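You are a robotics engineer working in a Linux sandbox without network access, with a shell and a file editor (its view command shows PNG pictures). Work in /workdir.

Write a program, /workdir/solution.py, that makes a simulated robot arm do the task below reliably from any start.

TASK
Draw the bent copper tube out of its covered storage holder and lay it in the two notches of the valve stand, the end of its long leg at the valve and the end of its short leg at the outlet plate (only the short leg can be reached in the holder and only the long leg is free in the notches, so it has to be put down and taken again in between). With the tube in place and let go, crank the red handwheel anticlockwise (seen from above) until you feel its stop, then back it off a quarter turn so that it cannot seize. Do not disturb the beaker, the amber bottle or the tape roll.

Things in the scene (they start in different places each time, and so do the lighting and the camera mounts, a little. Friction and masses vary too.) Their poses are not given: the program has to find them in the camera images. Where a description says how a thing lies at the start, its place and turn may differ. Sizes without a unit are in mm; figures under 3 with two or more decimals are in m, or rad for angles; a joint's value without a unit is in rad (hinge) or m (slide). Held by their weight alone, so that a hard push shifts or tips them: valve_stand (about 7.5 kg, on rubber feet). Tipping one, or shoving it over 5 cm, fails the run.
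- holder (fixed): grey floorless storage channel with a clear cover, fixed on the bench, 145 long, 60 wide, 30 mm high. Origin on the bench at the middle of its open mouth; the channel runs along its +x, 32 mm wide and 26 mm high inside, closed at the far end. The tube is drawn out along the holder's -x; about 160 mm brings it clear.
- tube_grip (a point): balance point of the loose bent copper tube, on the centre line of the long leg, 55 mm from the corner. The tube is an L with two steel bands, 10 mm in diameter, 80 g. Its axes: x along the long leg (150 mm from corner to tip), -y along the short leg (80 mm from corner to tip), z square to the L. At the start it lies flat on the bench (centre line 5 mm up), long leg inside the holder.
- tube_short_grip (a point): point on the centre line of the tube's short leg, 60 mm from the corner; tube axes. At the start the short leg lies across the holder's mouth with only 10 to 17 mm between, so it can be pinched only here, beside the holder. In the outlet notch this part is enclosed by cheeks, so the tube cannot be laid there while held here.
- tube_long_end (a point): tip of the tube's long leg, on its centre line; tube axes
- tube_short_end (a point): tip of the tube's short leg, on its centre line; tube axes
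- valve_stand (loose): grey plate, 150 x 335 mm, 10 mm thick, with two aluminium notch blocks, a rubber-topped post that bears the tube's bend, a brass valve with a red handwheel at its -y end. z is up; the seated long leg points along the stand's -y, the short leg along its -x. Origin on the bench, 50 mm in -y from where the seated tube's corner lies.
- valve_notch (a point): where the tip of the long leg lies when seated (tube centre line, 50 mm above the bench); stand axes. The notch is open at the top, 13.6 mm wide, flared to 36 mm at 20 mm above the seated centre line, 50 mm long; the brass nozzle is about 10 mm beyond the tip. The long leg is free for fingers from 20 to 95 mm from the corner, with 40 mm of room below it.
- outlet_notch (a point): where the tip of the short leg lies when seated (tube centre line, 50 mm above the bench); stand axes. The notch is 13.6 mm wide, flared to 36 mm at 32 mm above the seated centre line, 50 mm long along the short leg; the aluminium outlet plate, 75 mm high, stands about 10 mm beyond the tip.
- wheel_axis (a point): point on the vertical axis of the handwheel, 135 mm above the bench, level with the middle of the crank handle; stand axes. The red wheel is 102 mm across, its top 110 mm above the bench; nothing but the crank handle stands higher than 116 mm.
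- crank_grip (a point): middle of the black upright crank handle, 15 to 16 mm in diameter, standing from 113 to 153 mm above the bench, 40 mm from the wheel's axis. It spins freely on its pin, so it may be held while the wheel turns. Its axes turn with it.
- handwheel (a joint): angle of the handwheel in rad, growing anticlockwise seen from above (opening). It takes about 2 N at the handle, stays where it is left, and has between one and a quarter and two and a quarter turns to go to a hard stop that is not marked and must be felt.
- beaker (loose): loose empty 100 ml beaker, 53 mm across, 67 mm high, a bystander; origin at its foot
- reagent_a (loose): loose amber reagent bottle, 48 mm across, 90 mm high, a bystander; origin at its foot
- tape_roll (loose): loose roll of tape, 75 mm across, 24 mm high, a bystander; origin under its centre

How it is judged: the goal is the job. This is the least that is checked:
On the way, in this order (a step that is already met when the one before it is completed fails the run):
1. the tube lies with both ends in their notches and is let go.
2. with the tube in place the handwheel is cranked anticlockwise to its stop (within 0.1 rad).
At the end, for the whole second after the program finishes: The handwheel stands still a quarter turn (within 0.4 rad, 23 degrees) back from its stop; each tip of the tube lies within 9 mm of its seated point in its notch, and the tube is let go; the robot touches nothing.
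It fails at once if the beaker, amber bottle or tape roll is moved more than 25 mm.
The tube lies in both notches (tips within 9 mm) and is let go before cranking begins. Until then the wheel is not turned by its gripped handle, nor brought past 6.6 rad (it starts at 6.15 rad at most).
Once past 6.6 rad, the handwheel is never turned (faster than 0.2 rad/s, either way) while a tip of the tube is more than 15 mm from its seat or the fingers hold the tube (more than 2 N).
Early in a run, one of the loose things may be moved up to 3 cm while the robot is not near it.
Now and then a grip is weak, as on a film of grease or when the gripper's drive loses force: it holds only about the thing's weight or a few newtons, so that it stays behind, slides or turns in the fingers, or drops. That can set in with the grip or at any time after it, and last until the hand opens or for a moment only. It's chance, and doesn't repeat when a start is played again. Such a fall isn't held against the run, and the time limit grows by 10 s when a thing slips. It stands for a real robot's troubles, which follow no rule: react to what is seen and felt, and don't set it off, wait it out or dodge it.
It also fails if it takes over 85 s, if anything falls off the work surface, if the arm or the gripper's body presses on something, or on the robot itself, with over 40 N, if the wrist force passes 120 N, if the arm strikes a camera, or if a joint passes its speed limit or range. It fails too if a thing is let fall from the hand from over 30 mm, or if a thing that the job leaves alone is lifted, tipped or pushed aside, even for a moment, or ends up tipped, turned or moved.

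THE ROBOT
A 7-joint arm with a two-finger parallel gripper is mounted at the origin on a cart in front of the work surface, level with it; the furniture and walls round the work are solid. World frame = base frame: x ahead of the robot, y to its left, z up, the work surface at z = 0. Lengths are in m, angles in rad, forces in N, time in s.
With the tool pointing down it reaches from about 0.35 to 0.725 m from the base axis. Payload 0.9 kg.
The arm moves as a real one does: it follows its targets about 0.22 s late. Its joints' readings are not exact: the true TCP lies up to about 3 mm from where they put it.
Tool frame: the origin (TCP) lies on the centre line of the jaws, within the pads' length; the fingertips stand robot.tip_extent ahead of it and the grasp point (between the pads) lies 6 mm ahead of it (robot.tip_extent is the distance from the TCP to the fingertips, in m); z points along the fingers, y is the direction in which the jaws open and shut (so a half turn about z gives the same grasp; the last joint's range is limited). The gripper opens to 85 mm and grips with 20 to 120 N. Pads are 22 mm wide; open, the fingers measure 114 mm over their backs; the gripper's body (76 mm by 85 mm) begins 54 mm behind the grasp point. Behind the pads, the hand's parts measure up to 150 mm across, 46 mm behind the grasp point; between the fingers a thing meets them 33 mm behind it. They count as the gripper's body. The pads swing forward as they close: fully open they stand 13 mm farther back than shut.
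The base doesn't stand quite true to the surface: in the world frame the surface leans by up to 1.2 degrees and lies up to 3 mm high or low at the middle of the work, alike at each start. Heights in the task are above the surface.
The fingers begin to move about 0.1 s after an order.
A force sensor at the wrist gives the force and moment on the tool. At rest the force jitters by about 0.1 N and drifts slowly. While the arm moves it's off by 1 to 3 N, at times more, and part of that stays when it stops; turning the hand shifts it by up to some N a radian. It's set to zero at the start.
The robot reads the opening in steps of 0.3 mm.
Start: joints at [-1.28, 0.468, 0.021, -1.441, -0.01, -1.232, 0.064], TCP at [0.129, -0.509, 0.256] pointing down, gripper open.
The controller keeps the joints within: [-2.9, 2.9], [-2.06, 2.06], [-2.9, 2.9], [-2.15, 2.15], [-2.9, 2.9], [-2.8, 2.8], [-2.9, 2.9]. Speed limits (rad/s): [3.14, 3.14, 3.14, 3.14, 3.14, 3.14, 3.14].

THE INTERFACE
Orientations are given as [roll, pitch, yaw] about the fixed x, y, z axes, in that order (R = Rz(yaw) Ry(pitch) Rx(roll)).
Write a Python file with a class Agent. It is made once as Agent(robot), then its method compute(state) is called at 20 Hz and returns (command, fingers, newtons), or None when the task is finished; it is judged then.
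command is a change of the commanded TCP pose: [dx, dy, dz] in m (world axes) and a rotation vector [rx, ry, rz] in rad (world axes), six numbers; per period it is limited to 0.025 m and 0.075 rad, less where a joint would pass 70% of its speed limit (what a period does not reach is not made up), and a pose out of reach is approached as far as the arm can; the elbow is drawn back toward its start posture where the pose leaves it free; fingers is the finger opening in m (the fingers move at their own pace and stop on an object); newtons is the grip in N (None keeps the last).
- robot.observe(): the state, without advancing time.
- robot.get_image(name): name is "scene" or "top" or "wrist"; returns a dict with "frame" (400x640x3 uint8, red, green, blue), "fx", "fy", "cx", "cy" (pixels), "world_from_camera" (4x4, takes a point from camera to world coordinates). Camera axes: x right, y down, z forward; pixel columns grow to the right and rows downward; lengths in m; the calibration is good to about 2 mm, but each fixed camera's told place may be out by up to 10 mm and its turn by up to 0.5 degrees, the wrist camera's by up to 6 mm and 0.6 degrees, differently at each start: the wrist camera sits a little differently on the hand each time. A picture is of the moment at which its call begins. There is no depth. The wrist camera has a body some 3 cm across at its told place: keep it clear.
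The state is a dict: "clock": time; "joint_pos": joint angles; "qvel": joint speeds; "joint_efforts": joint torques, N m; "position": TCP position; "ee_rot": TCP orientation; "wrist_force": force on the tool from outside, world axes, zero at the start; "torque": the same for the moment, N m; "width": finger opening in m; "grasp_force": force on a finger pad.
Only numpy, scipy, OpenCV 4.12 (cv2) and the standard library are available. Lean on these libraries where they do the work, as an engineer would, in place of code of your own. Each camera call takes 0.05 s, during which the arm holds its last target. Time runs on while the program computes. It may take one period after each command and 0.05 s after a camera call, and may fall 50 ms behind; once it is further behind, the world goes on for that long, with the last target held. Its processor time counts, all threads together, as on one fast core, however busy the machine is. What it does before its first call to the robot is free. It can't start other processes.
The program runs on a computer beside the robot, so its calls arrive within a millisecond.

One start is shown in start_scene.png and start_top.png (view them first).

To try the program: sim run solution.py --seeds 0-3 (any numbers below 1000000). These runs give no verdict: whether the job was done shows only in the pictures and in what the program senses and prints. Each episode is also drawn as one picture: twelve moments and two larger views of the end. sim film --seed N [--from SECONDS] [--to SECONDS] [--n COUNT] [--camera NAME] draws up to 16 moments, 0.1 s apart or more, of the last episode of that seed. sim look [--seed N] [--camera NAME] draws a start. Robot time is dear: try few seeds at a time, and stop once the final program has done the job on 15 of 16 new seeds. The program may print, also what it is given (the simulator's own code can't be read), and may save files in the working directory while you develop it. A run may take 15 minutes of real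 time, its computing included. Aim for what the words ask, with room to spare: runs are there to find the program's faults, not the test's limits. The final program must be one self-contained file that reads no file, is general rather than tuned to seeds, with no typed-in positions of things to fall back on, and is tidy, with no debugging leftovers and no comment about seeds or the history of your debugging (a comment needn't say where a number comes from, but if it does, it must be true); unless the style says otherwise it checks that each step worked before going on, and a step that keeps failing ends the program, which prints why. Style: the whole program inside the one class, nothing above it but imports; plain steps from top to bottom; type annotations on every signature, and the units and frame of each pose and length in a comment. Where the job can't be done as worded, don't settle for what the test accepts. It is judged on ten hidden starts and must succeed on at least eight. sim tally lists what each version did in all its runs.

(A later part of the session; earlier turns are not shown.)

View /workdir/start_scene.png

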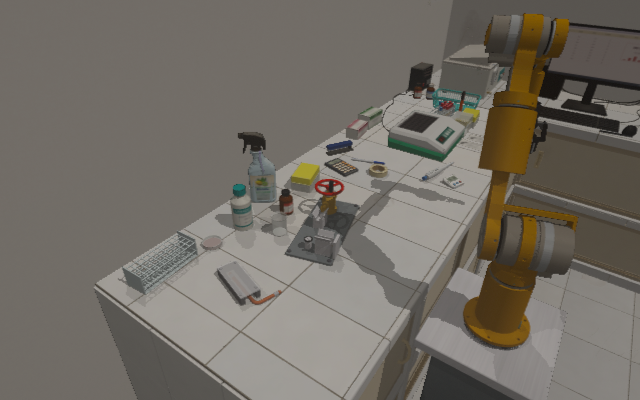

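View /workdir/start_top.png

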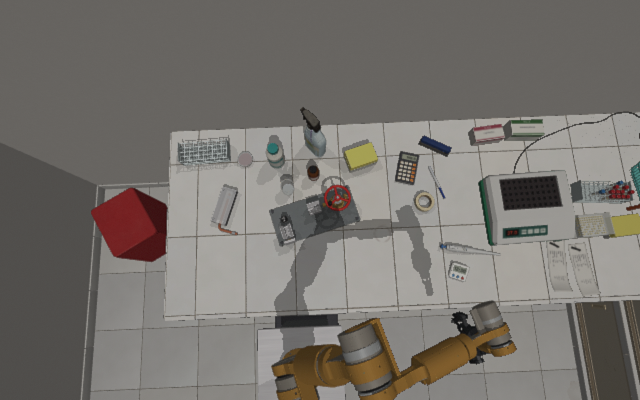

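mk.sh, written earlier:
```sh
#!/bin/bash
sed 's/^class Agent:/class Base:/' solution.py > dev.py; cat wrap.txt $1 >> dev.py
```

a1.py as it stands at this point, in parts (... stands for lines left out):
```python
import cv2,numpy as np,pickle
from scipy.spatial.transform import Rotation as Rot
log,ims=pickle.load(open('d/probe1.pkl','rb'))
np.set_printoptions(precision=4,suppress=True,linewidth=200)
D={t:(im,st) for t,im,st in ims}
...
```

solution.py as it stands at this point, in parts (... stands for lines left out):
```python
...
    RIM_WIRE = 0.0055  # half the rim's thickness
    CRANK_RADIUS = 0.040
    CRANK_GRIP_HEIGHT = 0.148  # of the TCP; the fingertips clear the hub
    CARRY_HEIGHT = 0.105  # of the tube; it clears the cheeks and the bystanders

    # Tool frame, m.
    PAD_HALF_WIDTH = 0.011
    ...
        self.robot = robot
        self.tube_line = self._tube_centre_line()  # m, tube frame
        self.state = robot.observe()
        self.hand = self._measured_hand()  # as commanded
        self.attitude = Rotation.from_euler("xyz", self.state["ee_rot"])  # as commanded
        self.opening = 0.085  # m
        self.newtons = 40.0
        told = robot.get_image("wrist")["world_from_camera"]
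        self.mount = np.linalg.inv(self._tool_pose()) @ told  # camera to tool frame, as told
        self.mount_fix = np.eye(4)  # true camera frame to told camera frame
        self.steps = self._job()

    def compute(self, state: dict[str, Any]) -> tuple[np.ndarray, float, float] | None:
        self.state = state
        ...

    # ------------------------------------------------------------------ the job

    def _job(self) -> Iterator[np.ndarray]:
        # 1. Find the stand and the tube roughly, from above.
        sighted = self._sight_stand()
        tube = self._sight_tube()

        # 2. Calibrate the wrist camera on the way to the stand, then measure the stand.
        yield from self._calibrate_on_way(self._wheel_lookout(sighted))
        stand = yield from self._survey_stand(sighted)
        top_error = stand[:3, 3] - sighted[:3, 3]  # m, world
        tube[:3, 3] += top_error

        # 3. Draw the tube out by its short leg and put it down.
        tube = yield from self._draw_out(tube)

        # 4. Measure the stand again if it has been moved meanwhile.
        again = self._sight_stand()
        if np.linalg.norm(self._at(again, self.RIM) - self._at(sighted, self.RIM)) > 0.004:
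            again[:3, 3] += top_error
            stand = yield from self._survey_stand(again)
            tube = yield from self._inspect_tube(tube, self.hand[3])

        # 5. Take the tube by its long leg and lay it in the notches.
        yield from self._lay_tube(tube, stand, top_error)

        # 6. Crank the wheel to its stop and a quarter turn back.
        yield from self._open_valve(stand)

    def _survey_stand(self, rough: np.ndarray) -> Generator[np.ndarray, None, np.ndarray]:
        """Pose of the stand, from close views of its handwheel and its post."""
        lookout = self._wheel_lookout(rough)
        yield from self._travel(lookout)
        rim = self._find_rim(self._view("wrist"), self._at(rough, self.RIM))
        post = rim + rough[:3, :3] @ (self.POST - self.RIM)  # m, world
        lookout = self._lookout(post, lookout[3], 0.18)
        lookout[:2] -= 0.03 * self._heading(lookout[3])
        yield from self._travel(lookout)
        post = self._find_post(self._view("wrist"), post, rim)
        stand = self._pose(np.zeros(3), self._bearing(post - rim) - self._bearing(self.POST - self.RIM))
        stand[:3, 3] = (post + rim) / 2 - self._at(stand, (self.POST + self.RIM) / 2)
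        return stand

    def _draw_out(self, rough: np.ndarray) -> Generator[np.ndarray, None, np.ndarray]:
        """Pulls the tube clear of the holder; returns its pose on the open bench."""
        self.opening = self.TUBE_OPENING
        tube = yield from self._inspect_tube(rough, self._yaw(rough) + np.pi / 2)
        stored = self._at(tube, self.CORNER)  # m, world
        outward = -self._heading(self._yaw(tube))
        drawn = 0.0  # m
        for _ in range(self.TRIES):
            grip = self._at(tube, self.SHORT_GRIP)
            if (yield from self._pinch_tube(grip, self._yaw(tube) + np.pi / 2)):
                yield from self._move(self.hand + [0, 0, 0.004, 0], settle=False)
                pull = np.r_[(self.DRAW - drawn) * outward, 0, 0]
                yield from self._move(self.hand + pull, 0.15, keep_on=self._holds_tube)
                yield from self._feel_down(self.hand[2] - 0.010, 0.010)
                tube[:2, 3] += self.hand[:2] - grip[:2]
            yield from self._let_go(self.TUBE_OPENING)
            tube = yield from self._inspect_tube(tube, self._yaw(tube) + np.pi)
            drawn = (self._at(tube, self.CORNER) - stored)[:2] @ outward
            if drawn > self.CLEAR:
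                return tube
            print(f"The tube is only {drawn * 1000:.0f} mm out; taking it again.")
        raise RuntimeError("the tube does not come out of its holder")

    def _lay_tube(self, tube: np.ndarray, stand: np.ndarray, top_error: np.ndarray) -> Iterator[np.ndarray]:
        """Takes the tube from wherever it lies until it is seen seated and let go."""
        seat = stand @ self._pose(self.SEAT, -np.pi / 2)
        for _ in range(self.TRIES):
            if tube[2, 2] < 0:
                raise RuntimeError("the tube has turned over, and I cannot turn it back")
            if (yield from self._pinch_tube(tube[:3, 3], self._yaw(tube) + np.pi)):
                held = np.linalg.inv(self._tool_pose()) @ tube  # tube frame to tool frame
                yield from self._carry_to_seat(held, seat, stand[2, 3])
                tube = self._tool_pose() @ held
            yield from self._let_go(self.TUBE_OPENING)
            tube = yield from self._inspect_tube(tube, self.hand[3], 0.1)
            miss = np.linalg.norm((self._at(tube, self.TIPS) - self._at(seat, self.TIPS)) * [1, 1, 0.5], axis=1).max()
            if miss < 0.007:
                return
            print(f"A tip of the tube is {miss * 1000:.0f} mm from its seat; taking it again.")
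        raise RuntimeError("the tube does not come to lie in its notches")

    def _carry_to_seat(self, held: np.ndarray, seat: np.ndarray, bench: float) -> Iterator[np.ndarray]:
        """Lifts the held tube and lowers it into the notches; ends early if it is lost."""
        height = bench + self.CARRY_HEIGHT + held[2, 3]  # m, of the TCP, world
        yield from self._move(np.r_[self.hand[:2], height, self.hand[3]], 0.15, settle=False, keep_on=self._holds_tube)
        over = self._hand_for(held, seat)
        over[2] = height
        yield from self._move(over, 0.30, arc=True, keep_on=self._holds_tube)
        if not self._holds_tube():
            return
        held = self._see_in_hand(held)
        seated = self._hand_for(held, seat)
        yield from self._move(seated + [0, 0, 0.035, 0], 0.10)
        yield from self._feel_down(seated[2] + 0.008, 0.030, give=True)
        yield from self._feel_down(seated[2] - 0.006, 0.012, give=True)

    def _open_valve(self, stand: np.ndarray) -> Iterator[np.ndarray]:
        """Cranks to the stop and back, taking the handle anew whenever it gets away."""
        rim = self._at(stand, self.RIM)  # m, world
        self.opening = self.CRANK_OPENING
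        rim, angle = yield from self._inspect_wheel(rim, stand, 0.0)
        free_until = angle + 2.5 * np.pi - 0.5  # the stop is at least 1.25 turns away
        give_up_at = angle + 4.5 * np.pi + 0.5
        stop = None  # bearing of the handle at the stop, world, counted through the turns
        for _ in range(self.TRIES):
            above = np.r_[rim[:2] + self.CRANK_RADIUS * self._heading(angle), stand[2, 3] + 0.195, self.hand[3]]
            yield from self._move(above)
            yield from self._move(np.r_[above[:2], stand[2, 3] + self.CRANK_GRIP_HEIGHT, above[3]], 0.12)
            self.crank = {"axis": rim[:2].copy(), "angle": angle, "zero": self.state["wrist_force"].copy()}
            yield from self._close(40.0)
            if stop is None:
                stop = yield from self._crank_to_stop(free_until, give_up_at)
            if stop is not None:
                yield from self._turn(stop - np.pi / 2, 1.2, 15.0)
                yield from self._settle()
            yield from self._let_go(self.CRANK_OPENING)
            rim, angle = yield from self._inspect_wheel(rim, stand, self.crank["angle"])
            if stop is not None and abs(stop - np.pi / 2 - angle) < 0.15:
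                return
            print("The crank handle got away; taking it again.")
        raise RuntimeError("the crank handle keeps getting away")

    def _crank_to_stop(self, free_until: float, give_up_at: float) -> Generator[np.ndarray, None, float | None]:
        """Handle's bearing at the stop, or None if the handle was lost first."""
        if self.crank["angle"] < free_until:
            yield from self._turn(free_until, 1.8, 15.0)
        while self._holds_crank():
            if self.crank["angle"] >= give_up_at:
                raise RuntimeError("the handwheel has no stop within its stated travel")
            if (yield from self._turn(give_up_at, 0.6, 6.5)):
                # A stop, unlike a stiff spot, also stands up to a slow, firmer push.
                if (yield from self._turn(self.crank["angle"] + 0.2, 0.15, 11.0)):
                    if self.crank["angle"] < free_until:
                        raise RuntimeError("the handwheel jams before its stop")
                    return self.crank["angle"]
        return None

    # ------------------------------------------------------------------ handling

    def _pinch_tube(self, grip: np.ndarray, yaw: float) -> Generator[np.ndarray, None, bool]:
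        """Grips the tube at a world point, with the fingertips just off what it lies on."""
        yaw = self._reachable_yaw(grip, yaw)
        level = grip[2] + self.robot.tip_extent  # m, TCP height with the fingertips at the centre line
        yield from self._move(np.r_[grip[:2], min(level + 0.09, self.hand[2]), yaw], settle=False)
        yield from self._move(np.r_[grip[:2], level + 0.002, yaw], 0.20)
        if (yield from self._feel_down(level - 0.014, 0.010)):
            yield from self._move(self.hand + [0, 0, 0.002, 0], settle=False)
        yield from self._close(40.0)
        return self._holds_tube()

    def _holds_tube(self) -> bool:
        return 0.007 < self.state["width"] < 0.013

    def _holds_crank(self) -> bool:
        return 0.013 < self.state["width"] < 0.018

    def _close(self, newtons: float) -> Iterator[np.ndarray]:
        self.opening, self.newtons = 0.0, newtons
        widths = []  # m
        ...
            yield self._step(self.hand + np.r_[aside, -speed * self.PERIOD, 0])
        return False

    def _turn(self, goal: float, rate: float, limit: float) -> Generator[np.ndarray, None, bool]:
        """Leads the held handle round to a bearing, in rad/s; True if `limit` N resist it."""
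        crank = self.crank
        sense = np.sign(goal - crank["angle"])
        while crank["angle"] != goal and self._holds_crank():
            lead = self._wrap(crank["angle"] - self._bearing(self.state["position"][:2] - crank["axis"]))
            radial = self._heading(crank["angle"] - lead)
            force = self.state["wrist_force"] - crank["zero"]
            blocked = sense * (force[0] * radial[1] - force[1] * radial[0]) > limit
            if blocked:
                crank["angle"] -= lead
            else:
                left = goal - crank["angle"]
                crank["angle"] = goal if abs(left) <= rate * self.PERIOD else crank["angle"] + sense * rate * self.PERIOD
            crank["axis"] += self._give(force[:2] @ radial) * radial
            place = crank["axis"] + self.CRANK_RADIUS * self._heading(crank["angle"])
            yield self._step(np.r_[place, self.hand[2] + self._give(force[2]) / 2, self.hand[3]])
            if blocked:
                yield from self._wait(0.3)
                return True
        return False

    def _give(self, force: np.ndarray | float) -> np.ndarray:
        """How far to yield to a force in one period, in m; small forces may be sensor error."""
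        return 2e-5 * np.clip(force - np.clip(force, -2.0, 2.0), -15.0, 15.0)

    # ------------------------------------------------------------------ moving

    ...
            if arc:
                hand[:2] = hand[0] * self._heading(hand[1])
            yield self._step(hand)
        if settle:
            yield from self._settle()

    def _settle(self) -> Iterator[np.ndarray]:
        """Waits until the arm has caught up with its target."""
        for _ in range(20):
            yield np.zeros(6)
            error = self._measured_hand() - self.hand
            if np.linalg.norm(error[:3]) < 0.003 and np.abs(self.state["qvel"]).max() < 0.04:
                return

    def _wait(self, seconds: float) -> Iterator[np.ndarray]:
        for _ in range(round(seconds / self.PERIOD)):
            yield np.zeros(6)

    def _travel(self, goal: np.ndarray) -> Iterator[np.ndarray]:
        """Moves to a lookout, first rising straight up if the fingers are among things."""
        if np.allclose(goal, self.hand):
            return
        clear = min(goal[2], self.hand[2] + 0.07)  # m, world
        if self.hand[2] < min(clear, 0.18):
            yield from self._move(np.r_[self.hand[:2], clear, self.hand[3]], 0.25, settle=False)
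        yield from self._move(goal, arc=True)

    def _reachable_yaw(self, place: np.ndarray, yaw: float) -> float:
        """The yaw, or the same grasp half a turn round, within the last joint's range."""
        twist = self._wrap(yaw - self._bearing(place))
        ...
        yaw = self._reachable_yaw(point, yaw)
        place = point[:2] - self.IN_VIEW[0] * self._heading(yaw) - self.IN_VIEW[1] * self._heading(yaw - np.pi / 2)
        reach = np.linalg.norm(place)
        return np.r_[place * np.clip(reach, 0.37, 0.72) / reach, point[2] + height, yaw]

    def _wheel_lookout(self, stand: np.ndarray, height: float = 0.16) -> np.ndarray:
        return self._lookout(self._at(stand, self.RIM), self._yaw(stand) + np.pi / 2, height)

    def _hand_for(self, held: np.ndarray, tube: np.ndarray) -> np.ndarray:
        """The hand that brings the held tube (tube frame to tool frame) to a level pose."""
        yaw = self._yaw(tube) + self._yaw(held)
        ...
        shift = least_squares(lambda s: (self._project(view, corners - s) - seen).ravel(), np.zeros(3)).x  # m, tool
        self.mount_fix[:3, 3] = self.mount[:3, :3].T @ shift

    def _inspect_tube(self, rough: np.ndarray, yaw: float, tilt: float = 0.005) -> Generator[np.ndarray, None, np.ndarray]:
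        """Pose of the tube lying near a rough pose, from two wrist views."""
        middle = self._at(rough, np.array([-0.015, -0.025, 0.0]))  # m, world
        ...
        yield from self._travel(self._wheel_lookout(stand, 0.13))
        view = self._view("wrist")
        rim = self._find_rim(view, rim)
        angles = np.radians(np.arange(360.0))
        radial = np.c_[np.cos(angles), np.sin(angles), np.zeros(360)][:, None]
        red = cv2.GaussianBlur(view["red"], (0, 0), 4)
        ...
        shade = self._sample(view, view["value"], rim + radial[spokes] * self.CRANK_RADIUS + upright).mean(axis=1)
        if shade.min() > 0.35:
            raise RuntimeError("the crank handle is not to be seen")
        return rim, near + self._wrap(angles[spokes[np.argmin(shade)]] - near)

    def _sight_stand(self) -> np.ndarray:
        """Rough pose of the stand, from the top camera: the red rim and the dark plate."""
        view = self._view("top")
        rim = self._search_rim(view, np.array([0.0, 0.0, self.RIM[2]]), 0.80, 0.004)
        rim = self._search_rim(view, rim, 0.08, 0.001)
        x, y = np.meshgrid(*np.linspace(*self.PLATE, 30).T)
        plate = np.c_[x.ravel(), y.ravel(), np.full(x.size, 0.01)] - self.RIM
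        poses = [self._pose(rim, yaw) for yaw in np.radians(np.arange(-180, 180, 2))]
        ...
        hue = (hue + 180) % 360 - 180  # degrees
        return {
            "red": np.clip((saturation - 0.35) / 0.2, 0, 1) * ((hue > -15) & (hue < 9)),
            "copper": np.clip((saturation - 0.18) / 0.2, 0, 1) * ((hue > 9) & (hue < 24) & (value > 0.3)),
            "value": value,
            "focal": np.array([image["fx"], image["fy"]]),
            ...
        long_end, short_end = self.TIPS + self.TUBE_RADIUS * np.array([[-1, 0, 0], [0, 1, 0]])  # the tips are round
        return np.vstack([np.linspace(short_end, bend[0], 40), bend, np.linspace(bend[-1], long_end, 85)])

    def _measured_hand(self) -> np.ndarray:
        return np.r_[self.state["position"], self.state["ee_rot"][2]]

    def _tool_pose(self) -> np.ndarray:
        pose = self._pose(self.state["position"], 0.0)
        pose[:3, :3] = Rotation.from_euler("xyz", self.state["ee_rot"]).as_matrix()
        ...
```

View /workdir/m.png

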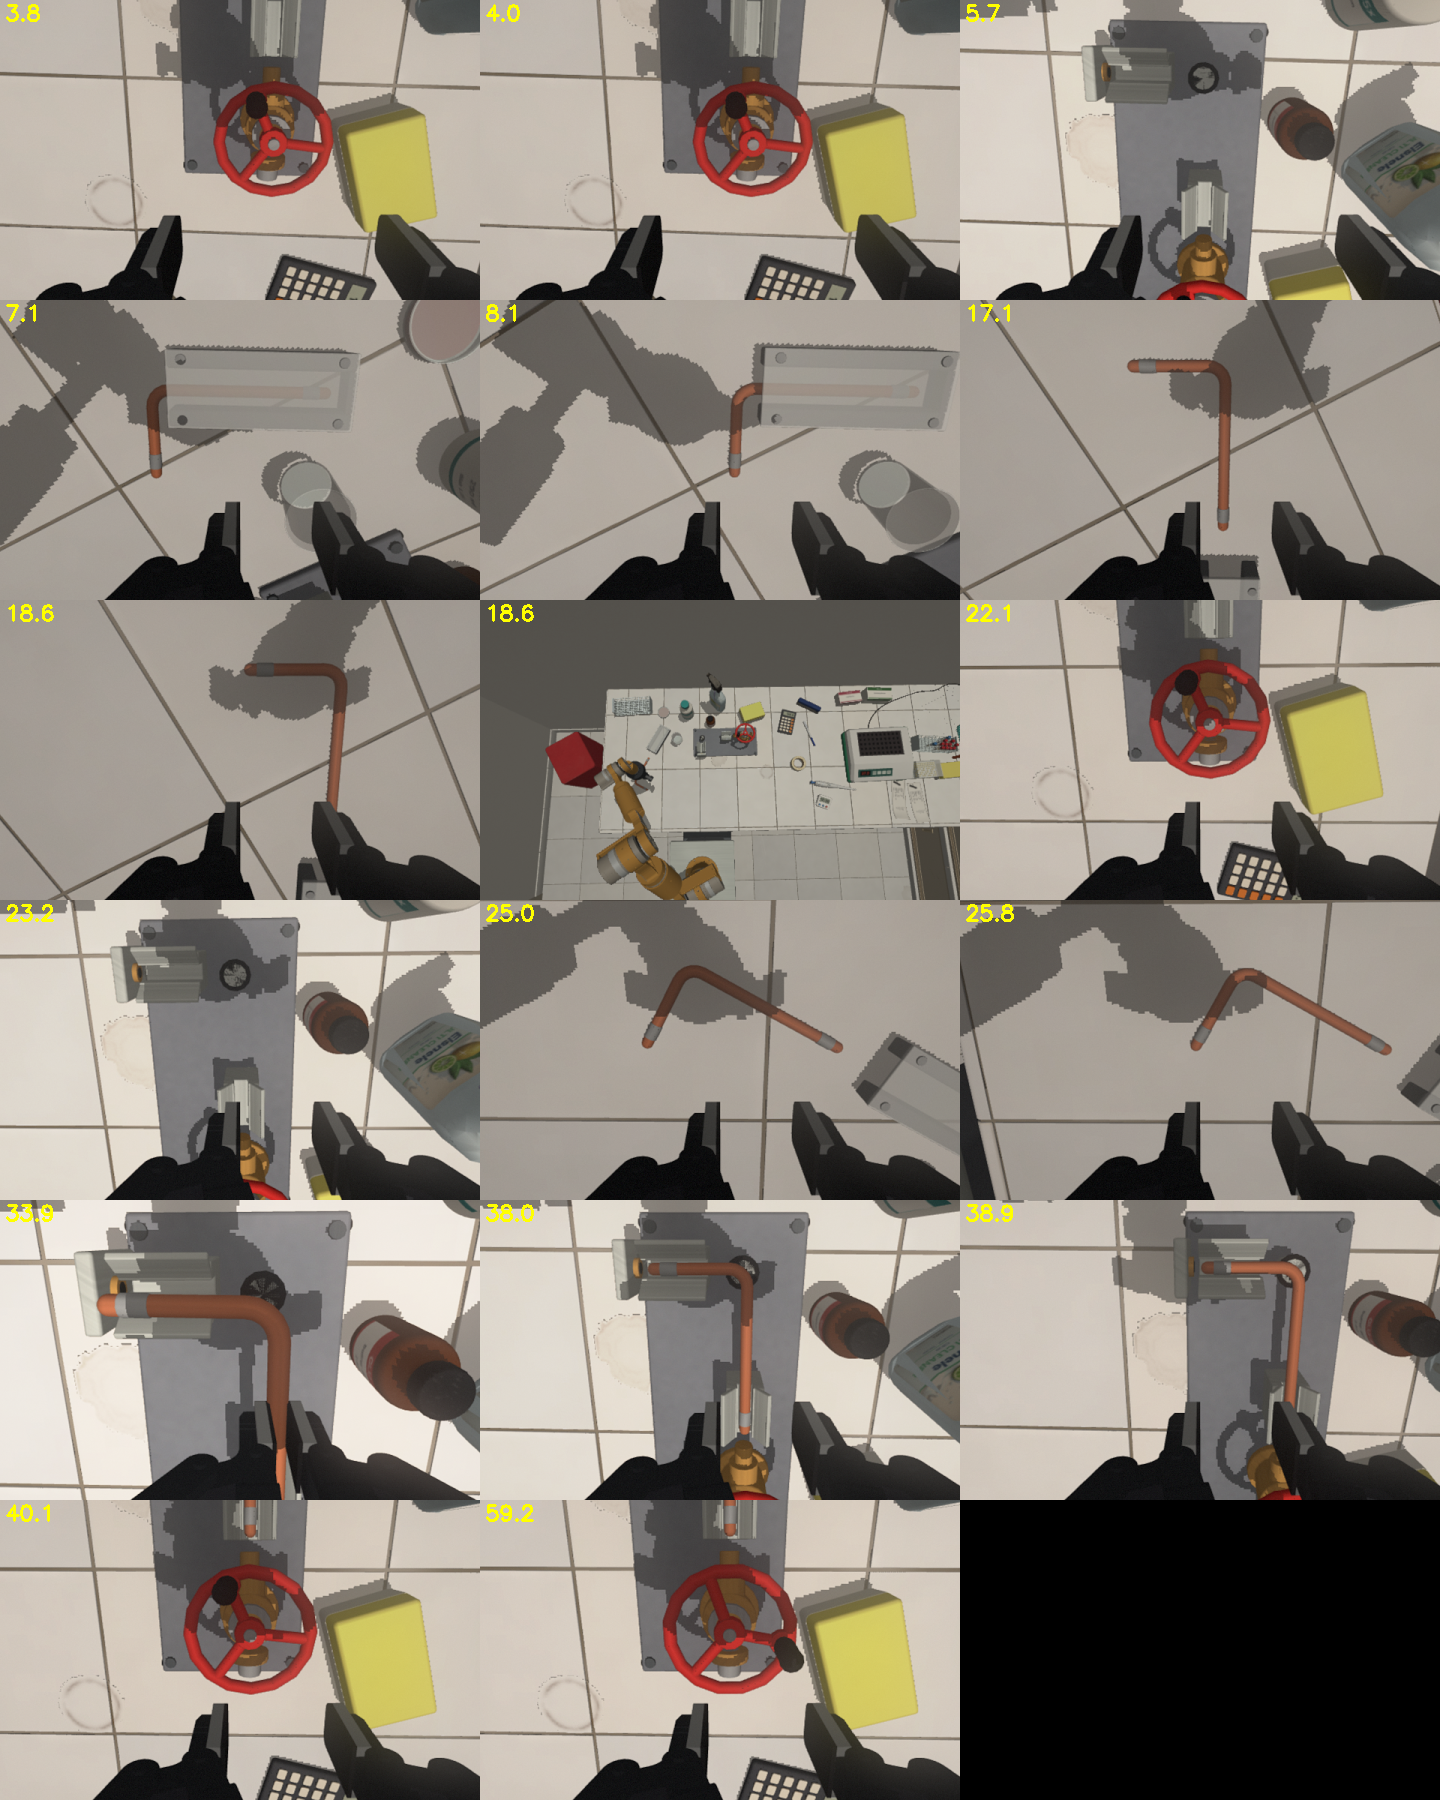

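```bash
cd /workdir; cat > ed3.py <<'E'
s=open('solution.py').read()
def cut(a,b,new):
    global s
    i=s.index(a);j=s.index(b,i);s=s[:i]+new+s[j:]
def rep(a,b):
    global s
    assert a in s,a
    s=s.replace(a,b)
cut('    def _job(self)','    # ------------------------------------------------------------------ handling','''    def _job(self) -> Iterator[np.ndarray]:
        # 1. Find the tube from above, and calibrate the wrist camera on the way there.
        tube = self._sight_tube()
        yield from self._calibrate_on_way(self._tube_lookout(tube, self._yaw(tube) + np.pi / 2))

        # 2. Draw the tube out by its short leg and put it down on the open bench.
        tube = yield from self._draw_out(tube)

        # 3. Measure the stand.
        stand = yield from self._survey_stand(self._sight_stand())

        # 4. Take the tube by its long leg and lay it in the notches.
        stand = yield from self._lay_tube(tube, stand)

        # 5. Crank the wheel to its stop and a quarter turn back.
        yield from self._open_valve(stand)

    def _draw_out(self, rough: np.ndarray) -> Generator[np.ndarray, None, np.ndarray]:
        """Pulls the tube clear of the holder; returns its pose on the open bench."""
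        self.opening = self.TUBE_OPENING
        tube = yield from self._inspect_tube(rough, self.hand[3], level=True)
        stored = self._at(tube, self.TIPS[0])  # m, world
        outward = -self._heading(self._yaw(tube))
        drawn = 0.0  # m
        for _ in range(self.TRIES):
            grip = self._at(tube, self.SHORT_GRIP)  # m, world
            if (yield from self._pinch_tube(grip, self._yaw(tube) + np.pi / 2, cluttered=False)):
                yield from self._move(self.hand + [0, 0, 0.003, 0], settle=False)
                pull = np.r_[(self.DRAW - drawn) * outward, 0, 0]
                yield from self._move(self.hand + pull, 0.15, keep_on=self._holds_tube)
                yield from self._feel_down(self.hand[2] - 0.010, 0.010)
                tube[:2, 3] += self.hand[:2] - grip[:2]
            yield from self._let_go(self.TUBE_OPENING)
            tube = yield from self._inspect_tube(tube, self.hand[3], level=True)
            drawn = (self._at(tube, self.TIPS[0]) - stored)[:2] @ outward
            if drawn > self.CLEAR:
                return tube
            print(f"The tube is only {drawn * 1000:.0f} mm out.")
        raise RuntimeError("the tube does not come out of its holder")

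    def _survey_stand(self, rough: np.ndarray) -> Generator[np.ndarray, None, np.ndarray]:
        """Pose of the stand, from close views of its handwheel and its post."""
        yield from self._travel(self._wheel_lookout(rough))
        rim = self._find_rim(self._view("wrist"), self._at(rough, self.RIM))  # m, world
        post = rim + rough[:3, :3] @ (self.POST - self.RIM)  # m, world
        lookout = self._lookout(post, self.hand[3], 0.18)
        lookout[:2] -= 0.02 * self._heading(lookout[3])
        yield from self._travel(lookout)
        post = self._find_post(self._view("wrist"), post, rim)
        stand = self._pose(np.zeros(3), self._bearing(post - rim) - self._bearing(self.POST - self.RIM))
        stand[:3, 3] = (post + rim) / 2 - self._at(stand, (self.POST + self.RIM) / 2)
        return stand

    def _lay_tube(self, spare: np.ndarray, stand: np.ndarray) -> Generator[np.ndarray, None, np.ndarray]:
        """Takes the tube until it is seen seated and let go; returns the stand's last pose.

        `spare` is the tube's pose on the open bench, where it goes back if it sits badly.
        """
        tube = yield from self._inspect_tube(spare, self._yaw(spare) + np.pi, level=True)
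        places = [0.0, 0.025, -0.025]  # m along the long leg; the next is tried if one is blocked
        for _ in range(self.TRIES):
            if tube[2, 2] < 0:
                raise RuntimeError("the tube has turned over and cannot be laid that way up")
            seat = stand @ self._pose(self.SEAT, -np.pi / 2)
            grip = self._at(tube, np.array([places[0], 0.0, 0.0]))  # m, world
            on_stand = self._at(np.linalg.inv(stand), grip)[:2]  # m, stand frame
            cluttered = bool(np.all((on_stand > self.PLATE[0] - 0.04) & (on_stand < self.PLATE[1] + 0.04)))
            blocked = False
            if (yield from self._pinch_tube(grip, self._yaw(tube) + np.pi, cluttered)):
                held = np.linalg.inv(self._tool_pose()) @ tube  # tube frame to tool frame
                blocked = not (yield from self._carry_to_seat(held, seat)) and self._holds_tube()
                if blocked:
                    yield from self._put_back(held, spare)
                tube = self._pose(self._at(self._tool_pose(), held[:3, 3]), self._yaw(tube))
                tube[2, 3] = min(tube[2, 3], seat[2, 3]) if self._holds_tube() else spare[2, 3] + 0.010
            else:
                places = places[1:] + places[:1] if cluttered else places
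            yield from self._let_go(self.TUBE_OPENING)
            if blocked:
                stand = yield from self._survey_stand(stand)
            tube = yield from self._inspect_tube(tube, self.hand[3], level=False)
            off = self._at(tube, self.TIPS) - self._at(seat, self.TIPS)  # m, world
            if np.linalg.norm(off[:, :2], axis=1).max() < 0.006 and np.abs(off[:, 2]).max() < 0.012:
                return stand
            print(f"A tip of the tube is {np.linalg.norm(off, axis=1).max() * 1000:.0f} mm from its seat.")
        raise RuntimeError("the tube does not come to lie in its notches")

    def _carry_to_seat(self, held: np.ndarray, seat: np.ndarray) -> Generator[np.ndarray, None, bool]:
        """Lifts the held tube and lowers it into the notches; False if it does not get there."""
        hangs = self._at(held, self.tube_line)[:, 2].max()  # m, its lowest point below the TCP
        height = seat[2, 3] + self.CARRY_HEIGHT + hangs  # m, of the TCP, world
        yield from self._move(np.r_[self.hand[:2], height, self.hand[3]], 0.20, keep_on=self._holds_tube)
        held = self._see_in_hand(held)
        if held is None:
            return False
        over = self._hand_for(held, seat)
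        yield from self._move(np.r_[over[:2], height, over[3]], 0.35, arc=True, keep_on=self._holds_tube)
        held = self._see_in_hand(held)
        if held is None:
            return False
        seated = self._hand_for(held, seat)
        yield from self._move(seated + [0, 0, 0.042, 0], 0.10)
        self.newtons = 25.0  # lets the notches level the tube in the fingers
        if not (yield from self._feel_down(seated[2] + 0.010, 0.030, give=True)):
            yield from self._feel_down(seated[2] - 0.008, 0.012, give=True)
        return self._holds_tube() and self.state["position"][2] < seated[2] + 0.008

    def _put_back(self, held: np.ndarray, spare: np.ndarray) -> Iterator[np.ndarray]:
        """Lays the held tube down at a pose on the open bench, which levels it."""
        print("The tube sits badly in the fingers or on the stand; putting it down.")
        down = self._hand_for(held, spare)
        yield from self._move(np.r_[self.hand[:2], down[2] + 0.16, self.hand[3]], 0.20, False, False, self._holds_tube)
        yield from self._move(down + [0, 0, 0.16, 0], 0.35, True, False, self._holds_tube)
        self.newtons = 20.0
        if self._holds_tube():
            yield from self._move(down + [0, 0, 0.085, 0], 0.20)
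            if not (yield from self._feel_down(down[2] + 0.020, 0.050)):
                yield from self._feel_down(down[2] - 0.008, 0.015)

    def _open_valve(self, stand: np.ndarray) -> Iterator[np.ndarray]:
        """Cranks to the stop and back, taking the handle anew whenever it gets away."""
        self.opening = self.CRANK_OPENING
        yield from self._inspect_wheel(stand)
        free_until = self.crank_angle + 2.5 * np.pi - 0.4  # the stop is 1.25 to 2.25 turns away
        give_up_at = self.crank_angle + 4.5 * np.pi + 0.6
        stop = None  # the crank angle at the stop
        for _ in range(self.TRIES):
            if (yield from self._pinch_crank(stand[2, 3] + self.CRANK_GRIP_HEIGHT)):
                if stop is None:
                    stop = yield from self._crank_to_stop(free_until, give_up_at)
                if stop is not None:
                    yield from self._turn(stop - np.pi / 2, 1.2, 15.0)
                yield from self._settle()
            yield from self._let_go(self.CRANK_OPENING)
            yield from self._inspect_wheel(stand)
            if stop is not None and abs(stop - np.pi / 2 - self.crank_angle) < 0.15:
                return
            print("The crank handle got away.")
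        raise RuntimeError("the crank handle keeps getting away")

    def _crank_to_stop(self, free_until: float, give_up_at: float) -> Generator[np.ndarray, None, float | None]:
        """The crank angle at the stop, or None if the handle was lost first."""
        if self.crank_angle < free_until:
            yield from self._turn(free_until, 1.6, 12.0)
        while self._holds_crank():
            if self.crank_angle >= give_up_at:
                raise RuntimeError("the handwheel has no stop within its stated travel")
            if (yield from self._turn(give_up_at, self.FEELING_RATE, 6.5)):
                # A stop, unlike a stiff spot, also stands up to a slow, firmer push.
                if (yield from self._turn(self.crank_angle + 0.3, 0.2, 10.5)):
                    if self.crank_angle < free_until:
                        raise RuntimeError("the handwheel jams before its stop")
                    return self.crank_angle
        return None

''')
cut('    def _pinch_tube(','    def _close(','''    def _pinch_tube(self, grip: np.ndarray, yaw: float, cluttered: bool) -> Generator[np.ndarray, None, bool]:
        """Grips the tube at a world point, with the fingertips just off what it lies on."""
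        yaw = self._reachable_yaw(grip, yaw)
        level = grip[2] + self.robot.tip_extent  # m, TCP height with the fingertips at the centre line
        if cluttered:
            yield from self._move(np.r_[grip[:2], self.hand[2], yaw], settle=False)
            yield from self._move(np.r_[grip[:2], max(level + 0.010, 0.120), yaw], 0.20)
            touched = yield from self._feel_down(level + 0.008, 0.030)
        else:
            yield from self._move(np.r_[grip[:2], level + 0.11, yaw], settle=False)
            yield from self._move(np.r_[grip[:2], level + 0.003, yaw], 0.20)
            touched = False
        if touched or (yield from self._feel_down(level - 0.014, 0.010)):
            yield from self._move(self.hand + [0, 0, 0.003, 0], settle=False)
            yield from self._wait(0.2)
        yield from self._close(40.0)
        return self._holds_tube()

    def _pinch_crank(self, height: float) -> Generator[np.ndarray, None, bool]:
        """Grips the crank handle from above, with the TCP at a world height."""
        grip = np.r_[self.crank_axis + self.CRANK_RADIUS * self._heading(self.crank_angle), height, self.hand[3]]
        yield from self._move(grip + [0, 0, 0.055, 0])
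        yield from self._move(grip, 0.12)
        self.crank_zero = self.state["wrist_force"].copy()
        self.crank_rate = 0.0
        yield from self._close(40.0)
        return self._holds_crank()

    def _holds_tube(self) -> bool:
        return 0.005 < self.state["width"] < 0.013

    def _holds_crank(self) -> bool:
        return 0.011 < self.state["width"] < 0.018

''')
cut('    def _turn(','    def _give(','''    def _turn(self, goal: float, rate: float, limit: float) -> Generator[np.ndarray, None, bool]:
        """Leads the held handle round to a crank angle, in rad/s; True if `limit` N resist it.

        The hand keeps its yaw, and the circle yields to radial and vertical forces.
        """
        sense = np.sign(goal - self.crank_angle)
        while sense * (goal - self.crank_angle) > 0 and self._holds_crank():
            lead = self._wrap(self.crank_angle - self._bearing(self.state["position"][:2] - self.crank_axis))
            radial = self._heading(self.crank_angle - lead)
            force = self.state["wrist_force"] - self.crank_zero
            blocked = sense * (force[0] * radial[1] - force[1] * radial[0]) > limit
            if blocked:
                self.crank_angle, self.crank_rate = self.crank_angle - lead, 0.0
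            else:
                braking = self.FEELING_RATE + 1.5 * abs(goal - self.crank_angle)  # rad/s
                self.crank_rate = min(rate, braking, self.crank_rate + 0.15)
                self.crank_angle += sense * self.crank_rate * self.PERIOD
            self.crank_axis += self._give(force[:2] @ radial) * radial
            place = self.crank_axis + self.CRANK_RADIUS * self._heading(self.crank_angle)  # m, world
            yield self._step(np.r_[place, self.hand[2] + 0.7 * self._give(force[2]), self.hand[3]])
            if blocked:
                yield from self._wait(0.3)
                return True
        return False

''')
rep('''        if settle:
            yield from self._settle()

''','''        if settle:
            yield from self._settle()

''')
cut('    def _settle(','    def _wait(','''    def _settle(self) -> Iterator[np.ndarray]:
        """Waits until the arm has caught up with its target, or has gone as far as it can."""
        for _ in range(20):
            yield np.zeros(6)
            error = np.linalg.norm(self.state["position"] - self.hand[:3])  # m
            if error < 0.003 and np.abs(self.state["qvel"]).max() < 0.05:
                return
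        if error > 0.006:  # the controller drops the part of a command that is out of reach
            self.attitude = Rotation.from_euler("xyz", self.state["ee_rot"])
            self.hand = np.r_[self.state["position"], self.hand[3] + self._wrap(self.state["ee_rot"][2] - self.hand[3])]

''')
cut('    def _travel(','    def _reachable_yaw(','''    def _travel(self, goal: np.ndarray) -> Iterator[np.ndarray]:
        """Moves to a lookout, first rising straight up if the fingers are among things."""
        if self.hand[2] < self.SAFE_HEIGHT - 0.01:
            clear = min(self.hand[2] + 0.11, self.SAFE_HEIGHT + 0.015)  # m, world
            yield from self._move(np.r_[self.hand[:2], clear, self.hand[3]], 0.30, settle=False)
        if not np.allclose(goal, self.hand):
            yield from self._move(goal, arc=True)

''')
rep("/ reach, point[2] + height, yaw]","/ reach, max(point[2] + height, self.SAFE_HEIGHT), yaw]")
cut('    def _wheel_lookout(','    def _hand_for(','''    def _tube_lookout(self, tube: np.ndarray, yaw: float) -> np.ndarray:
        return self._lookout(self._at(tube, self.tube_line).mean(axis=0), yaw, 0.16)

    def _wheel_lookout(self, stand: np.ndarray) -> np.ndarray:
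        return self._lookout(self._at(stand, self.RIM), self._yaw(stand) + np.pi / 2, 0.14)

''')
cut('    def _inspect_tube(','        angles = np.radians(np.arange(360.0))','''    def _inspect_tube(self, rough: np.ndarray, yaw: float, level: bool) -> Generator[np.ndarray, None, np.ndarray]:
        """Pose of the tube near a rough pose, from two wrist views; `level` if it lies flat."""
        doubt = [0.01, 0.01, 0.01, 0.005, 0.005, 0.2] if level else [0.02, 0.02, 0.03, 0.15, 0.15, 0.2]
        tube = rough
        for _ in range(self.TRIES):
            lookout = self._tube_lookout(tube, yaw)
            yield from self._travel(lookout)
            first = self._view("wrist")
            tube = self._search_tube(first, tube[:3, 3], 0.30, 0.0025)
            second = self._tube_lookout(tube, yaw)
            if np.linalg.norm(second[:2] - lookout[:2]) > 0.05:
                continue  # it lay at the edge of the picture
            tube, _ = self._fit_tube([first], tube, doubt)
            second[:2] = lookout[:2] + 0.05 * self._heading(lookout[3] + np.pi / 2)
            yield from self._move(np.r_[second[:2], lookout[2:]])
            tube, seen = self._fit_tube([first, self._view("wrist")], tube, doubt)
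            if seen > 0.25:
                return tube
        raise RuntimeError("the tube cannot be made out")

    def _see_in_hand(self, held: np.ndarray) -> np.ndarray | None:
        """How the tube now lies (tube frame to tool frame); None if it is gone or askew."""
        tool = self._tool_pose()
        tube, seen = self._fit_tube([self._view("wrist")], tool @ held, [0.01, 0.002, 0.002, 0.2, 0.2, 0.02])
        if not self._holds_tube() or seen < 0.3 or tube[2, 2] < np.cos(0.2):
            return None
        return np.linalg.inv(tool) @ tube

    def _inspect_wheel(self, stand: np.ndarray) -> Iterator[np.ndarray]:
        """Measures the crank's axis and angle, keeping the count of whole turns."""
        yield from self._travel(self._wheel_lookout(stand))
        view = self._view("wrist")
        rim = self._find_rim(view, self._at(stand, self.RIM))  # m, world
''')
rep('''        return rim, near + self._wrap(angles[spokes[np.argmin(shade)]] - near)''','''        self.crank_axis = rim[:2]
        self.crank_angle += self._wrap(angles[spokes[np.argmin(shade)]] - self.crank_angle)''')
rep('''        rim = self._search_rim(view, rim, 0.08, 0.001)
''','')
rep('''    CARRY_HEIGHT = 0.105  # of the tube; it clears the cheeks and the bystanders
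''','''    CARRY_HEIGHT = 0.055  # of the tube above its seat; it clears the cheeks and the bystanders
''')
rep('''    TRIES = 4
''','''    TRIES = 4
    SAFE_HEIGHT = 0.195  # m, world; with the TCP this high the fingers clear the crank handle
    FEELING_RATE = 0.7  # rad/s of the crank where the stop may come
''')
rep('''        self.hand = self._measured_hand()  # as commanded
''','''        self.hand = np.r_[self.state["position"], self.state["ee_rot"][2]]  # as commanded
''')
cut('    def _measured_hand','    def _tool_pose','')
rep('''        self.steps = self._job()
''','''        self.crank_axis = np.zeros(2)  # m, world x and y
        self.crank_angle = 0.0  # rad, world bearing of the handle, counted through the turns
        self.crank_rate = 0.0  # rad/s
        self.crank_zero = np.zeros(3)  # N, world; the wrist's reading before the handle is held
        self.steps = self._job()
''')
rep("(value > 0.3))","(value > 0.25))")
open('solution.py','w').write(s)
w=open('wrap.txt').read()
w=w.replace("{k:np.copy(v) for k,v in getattr(s,'crank',{}).items()}","dict(axis=s.crank_axis.copy(),angle=s.crank_angle,zero=s.crank_zero) if s.crank_zero.any() else {}")
w=w.replace("_inspect_wheel _turn","_fit_tube _inspect_wheel _turn").replace("'w%.1f'%(s.state['width']*1000))","'w%.1f'%(s.state['width']*1000),'a%.2f'%s.crank_angle)")
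open('wrap.txt','w').write(w)
E
python3 ed3.py; ./mk.sh; rm pics/look*; for s in $(seq 10 33); do sim look --seed $s --camera top >/dev/null; done; ls pics
cat > offtop.py <<'E'
import pickle,numpy as np,cv2,glob,time
from solution import Agent
log,ims=pickle.load(open('d/probe1.pkl','rb'));D={t:(im,st) for t,im,st in ims}
class R:
    tip_extent=.025
    def observe(s): return D['start'][1]
    def get_image(s,n): return dict(D['top'][0],frame=s.f) if n=='top' else D['start'][0]
r=R();a=Agent(r);out=[]
for f in sorted(glob.glob('pics/look*')):
    im=cv2.imread(f);r.f=im[...,::-1].copy();t=time.time();S=a._sight_stand();T=a._sight_tube();v=a._view('top')
    print(f,np.round(T[:2,3],3),round(np.degrees(a._yaw(T))),T[2,2],np.round(S[:2,3],3),round(np.degrees(a._yaw(S))),round(time.time()-t,2))
    for p in a._project(v,np.vstack([a._at(T,a.tube_line[::12]),a._at(S,np.array([a.RIM,a.POST]))])): cv2.circle(im,tuple(np.rint(p).astype(int)),1,(0,255,0))
    out.append(im[110:290,170:450])
cv2.imwrite('m.png',cv2.resize(np.vstack([np.hstack(out[i:i+4]) for i in range(0,24,4)]),None,fx=1.4,fy=1.4))
E
python3 offtop.py
```

View /workdir/m.png

```text
film_2_1.png
film_3_1.png
look_10.png
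look_11.png
look_12.png
look_13.png
look_14.png
look_15.png
look_16.png
look_17.png
look_18.png
look_19.png
look_20.png
look_21.png
look_22.png
look_23.png
look_24.png
look_25.png
look_26.png
look_27.png
look_28.png
look_29.png
look_30.png
look_31.png
look_8.png
look_9.png
pics/look_10.png [0.533 0.186] -8 0.9999999999999999 [ 0.508 -0.054] -22 0.23
pics/look_11.png [0.533 0.325] -4 1.0 [ 0.568 -0.062] -28 0.17
pics/look_12.png [0.514 0.37 ] 16 1.0000000000000002 [0.507 0.01 ] 40 0.18
pics/look_13.png [0.582 0.309] -28 1.0 [ 0.466 -0.155] -50 0.17
pics/look_14.png [0.523 0.295] 12 0.9999999999999999 [ 0.516 -0.206] 4 0.16
pics/look_15.png [0.585 0.218] -12 1.0 [ 0.538 -0.186] -2 0.15
pics/look_16.png [0.621 0.289] 0 1.0 [ 0.48  -0.082] -4 0.16
pics/look_17.png [0.513 0.384] 4 1.0 [ 0.504 -0.038] 0 0.16
pics/look_18.png [0.557 0.385] -4 1.0 [ 0.534 -0.151] 6 0.16
pics/look_19.png [0.537 0.259] -16 1.0 [ 0.466 -0.198] -44 0.15
pics/look_20.png [0.505 0.365] 20 0.9999999999999999 [ 0.535 -0.141] -16 0.16
pics/look_21.png [0.608 0.274] -32 1.0 [0.496 0.006] -4 0.16
pics/look_22.png [0.584 0.372] -20 0.9999999999999999 [ 0.561 -0.19 ] -18 0.16
pics/look_23.png [0.601 0.194] -8 0.9999999999999999 [ 0.45  -0.198] 2 0.16
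pics/look_24.png [0.579 0.324] -24 1.0000000000000002 [ 0.502 -0.136] -20 0.16
pics/look_25.png [0.633 0.281] -4 1.0 [ 0.508 -0.194] 4 0.16
pics/look_26.png [0.525 0.228] 4 1.0 [ 0.575 -0.011] 14 0.16
pics/look_27.png [0.517 0.225] -4 1.0 [ 0.499 -0.193] -16 0.16
pics/look_28.png [0.595 0.236] -24 1.0000000000000002 [ 0.491 -0.15 ] -12 0.16
pics/look_29.png [0.568 0.152] -20 0.9999999999999999 [ 0.527 -0.062] 18 0.16
pics/look_30.png [0.513 0.301] -4 1.0 [ 0.474 -0.175] 6 0.17
pics/look_31.png [0.553 0.205] -4 1.0 [ 0.541 -0.015] -14 0.15
pics/look_8.png [0.521 0.309] 0 1.0 [ 0.597 -0.181] -24 0.32
pics/look_9.png [0.516 0.388] 8 0.9999999999999999 [ 0.558 -0.178] -42 0.31
```

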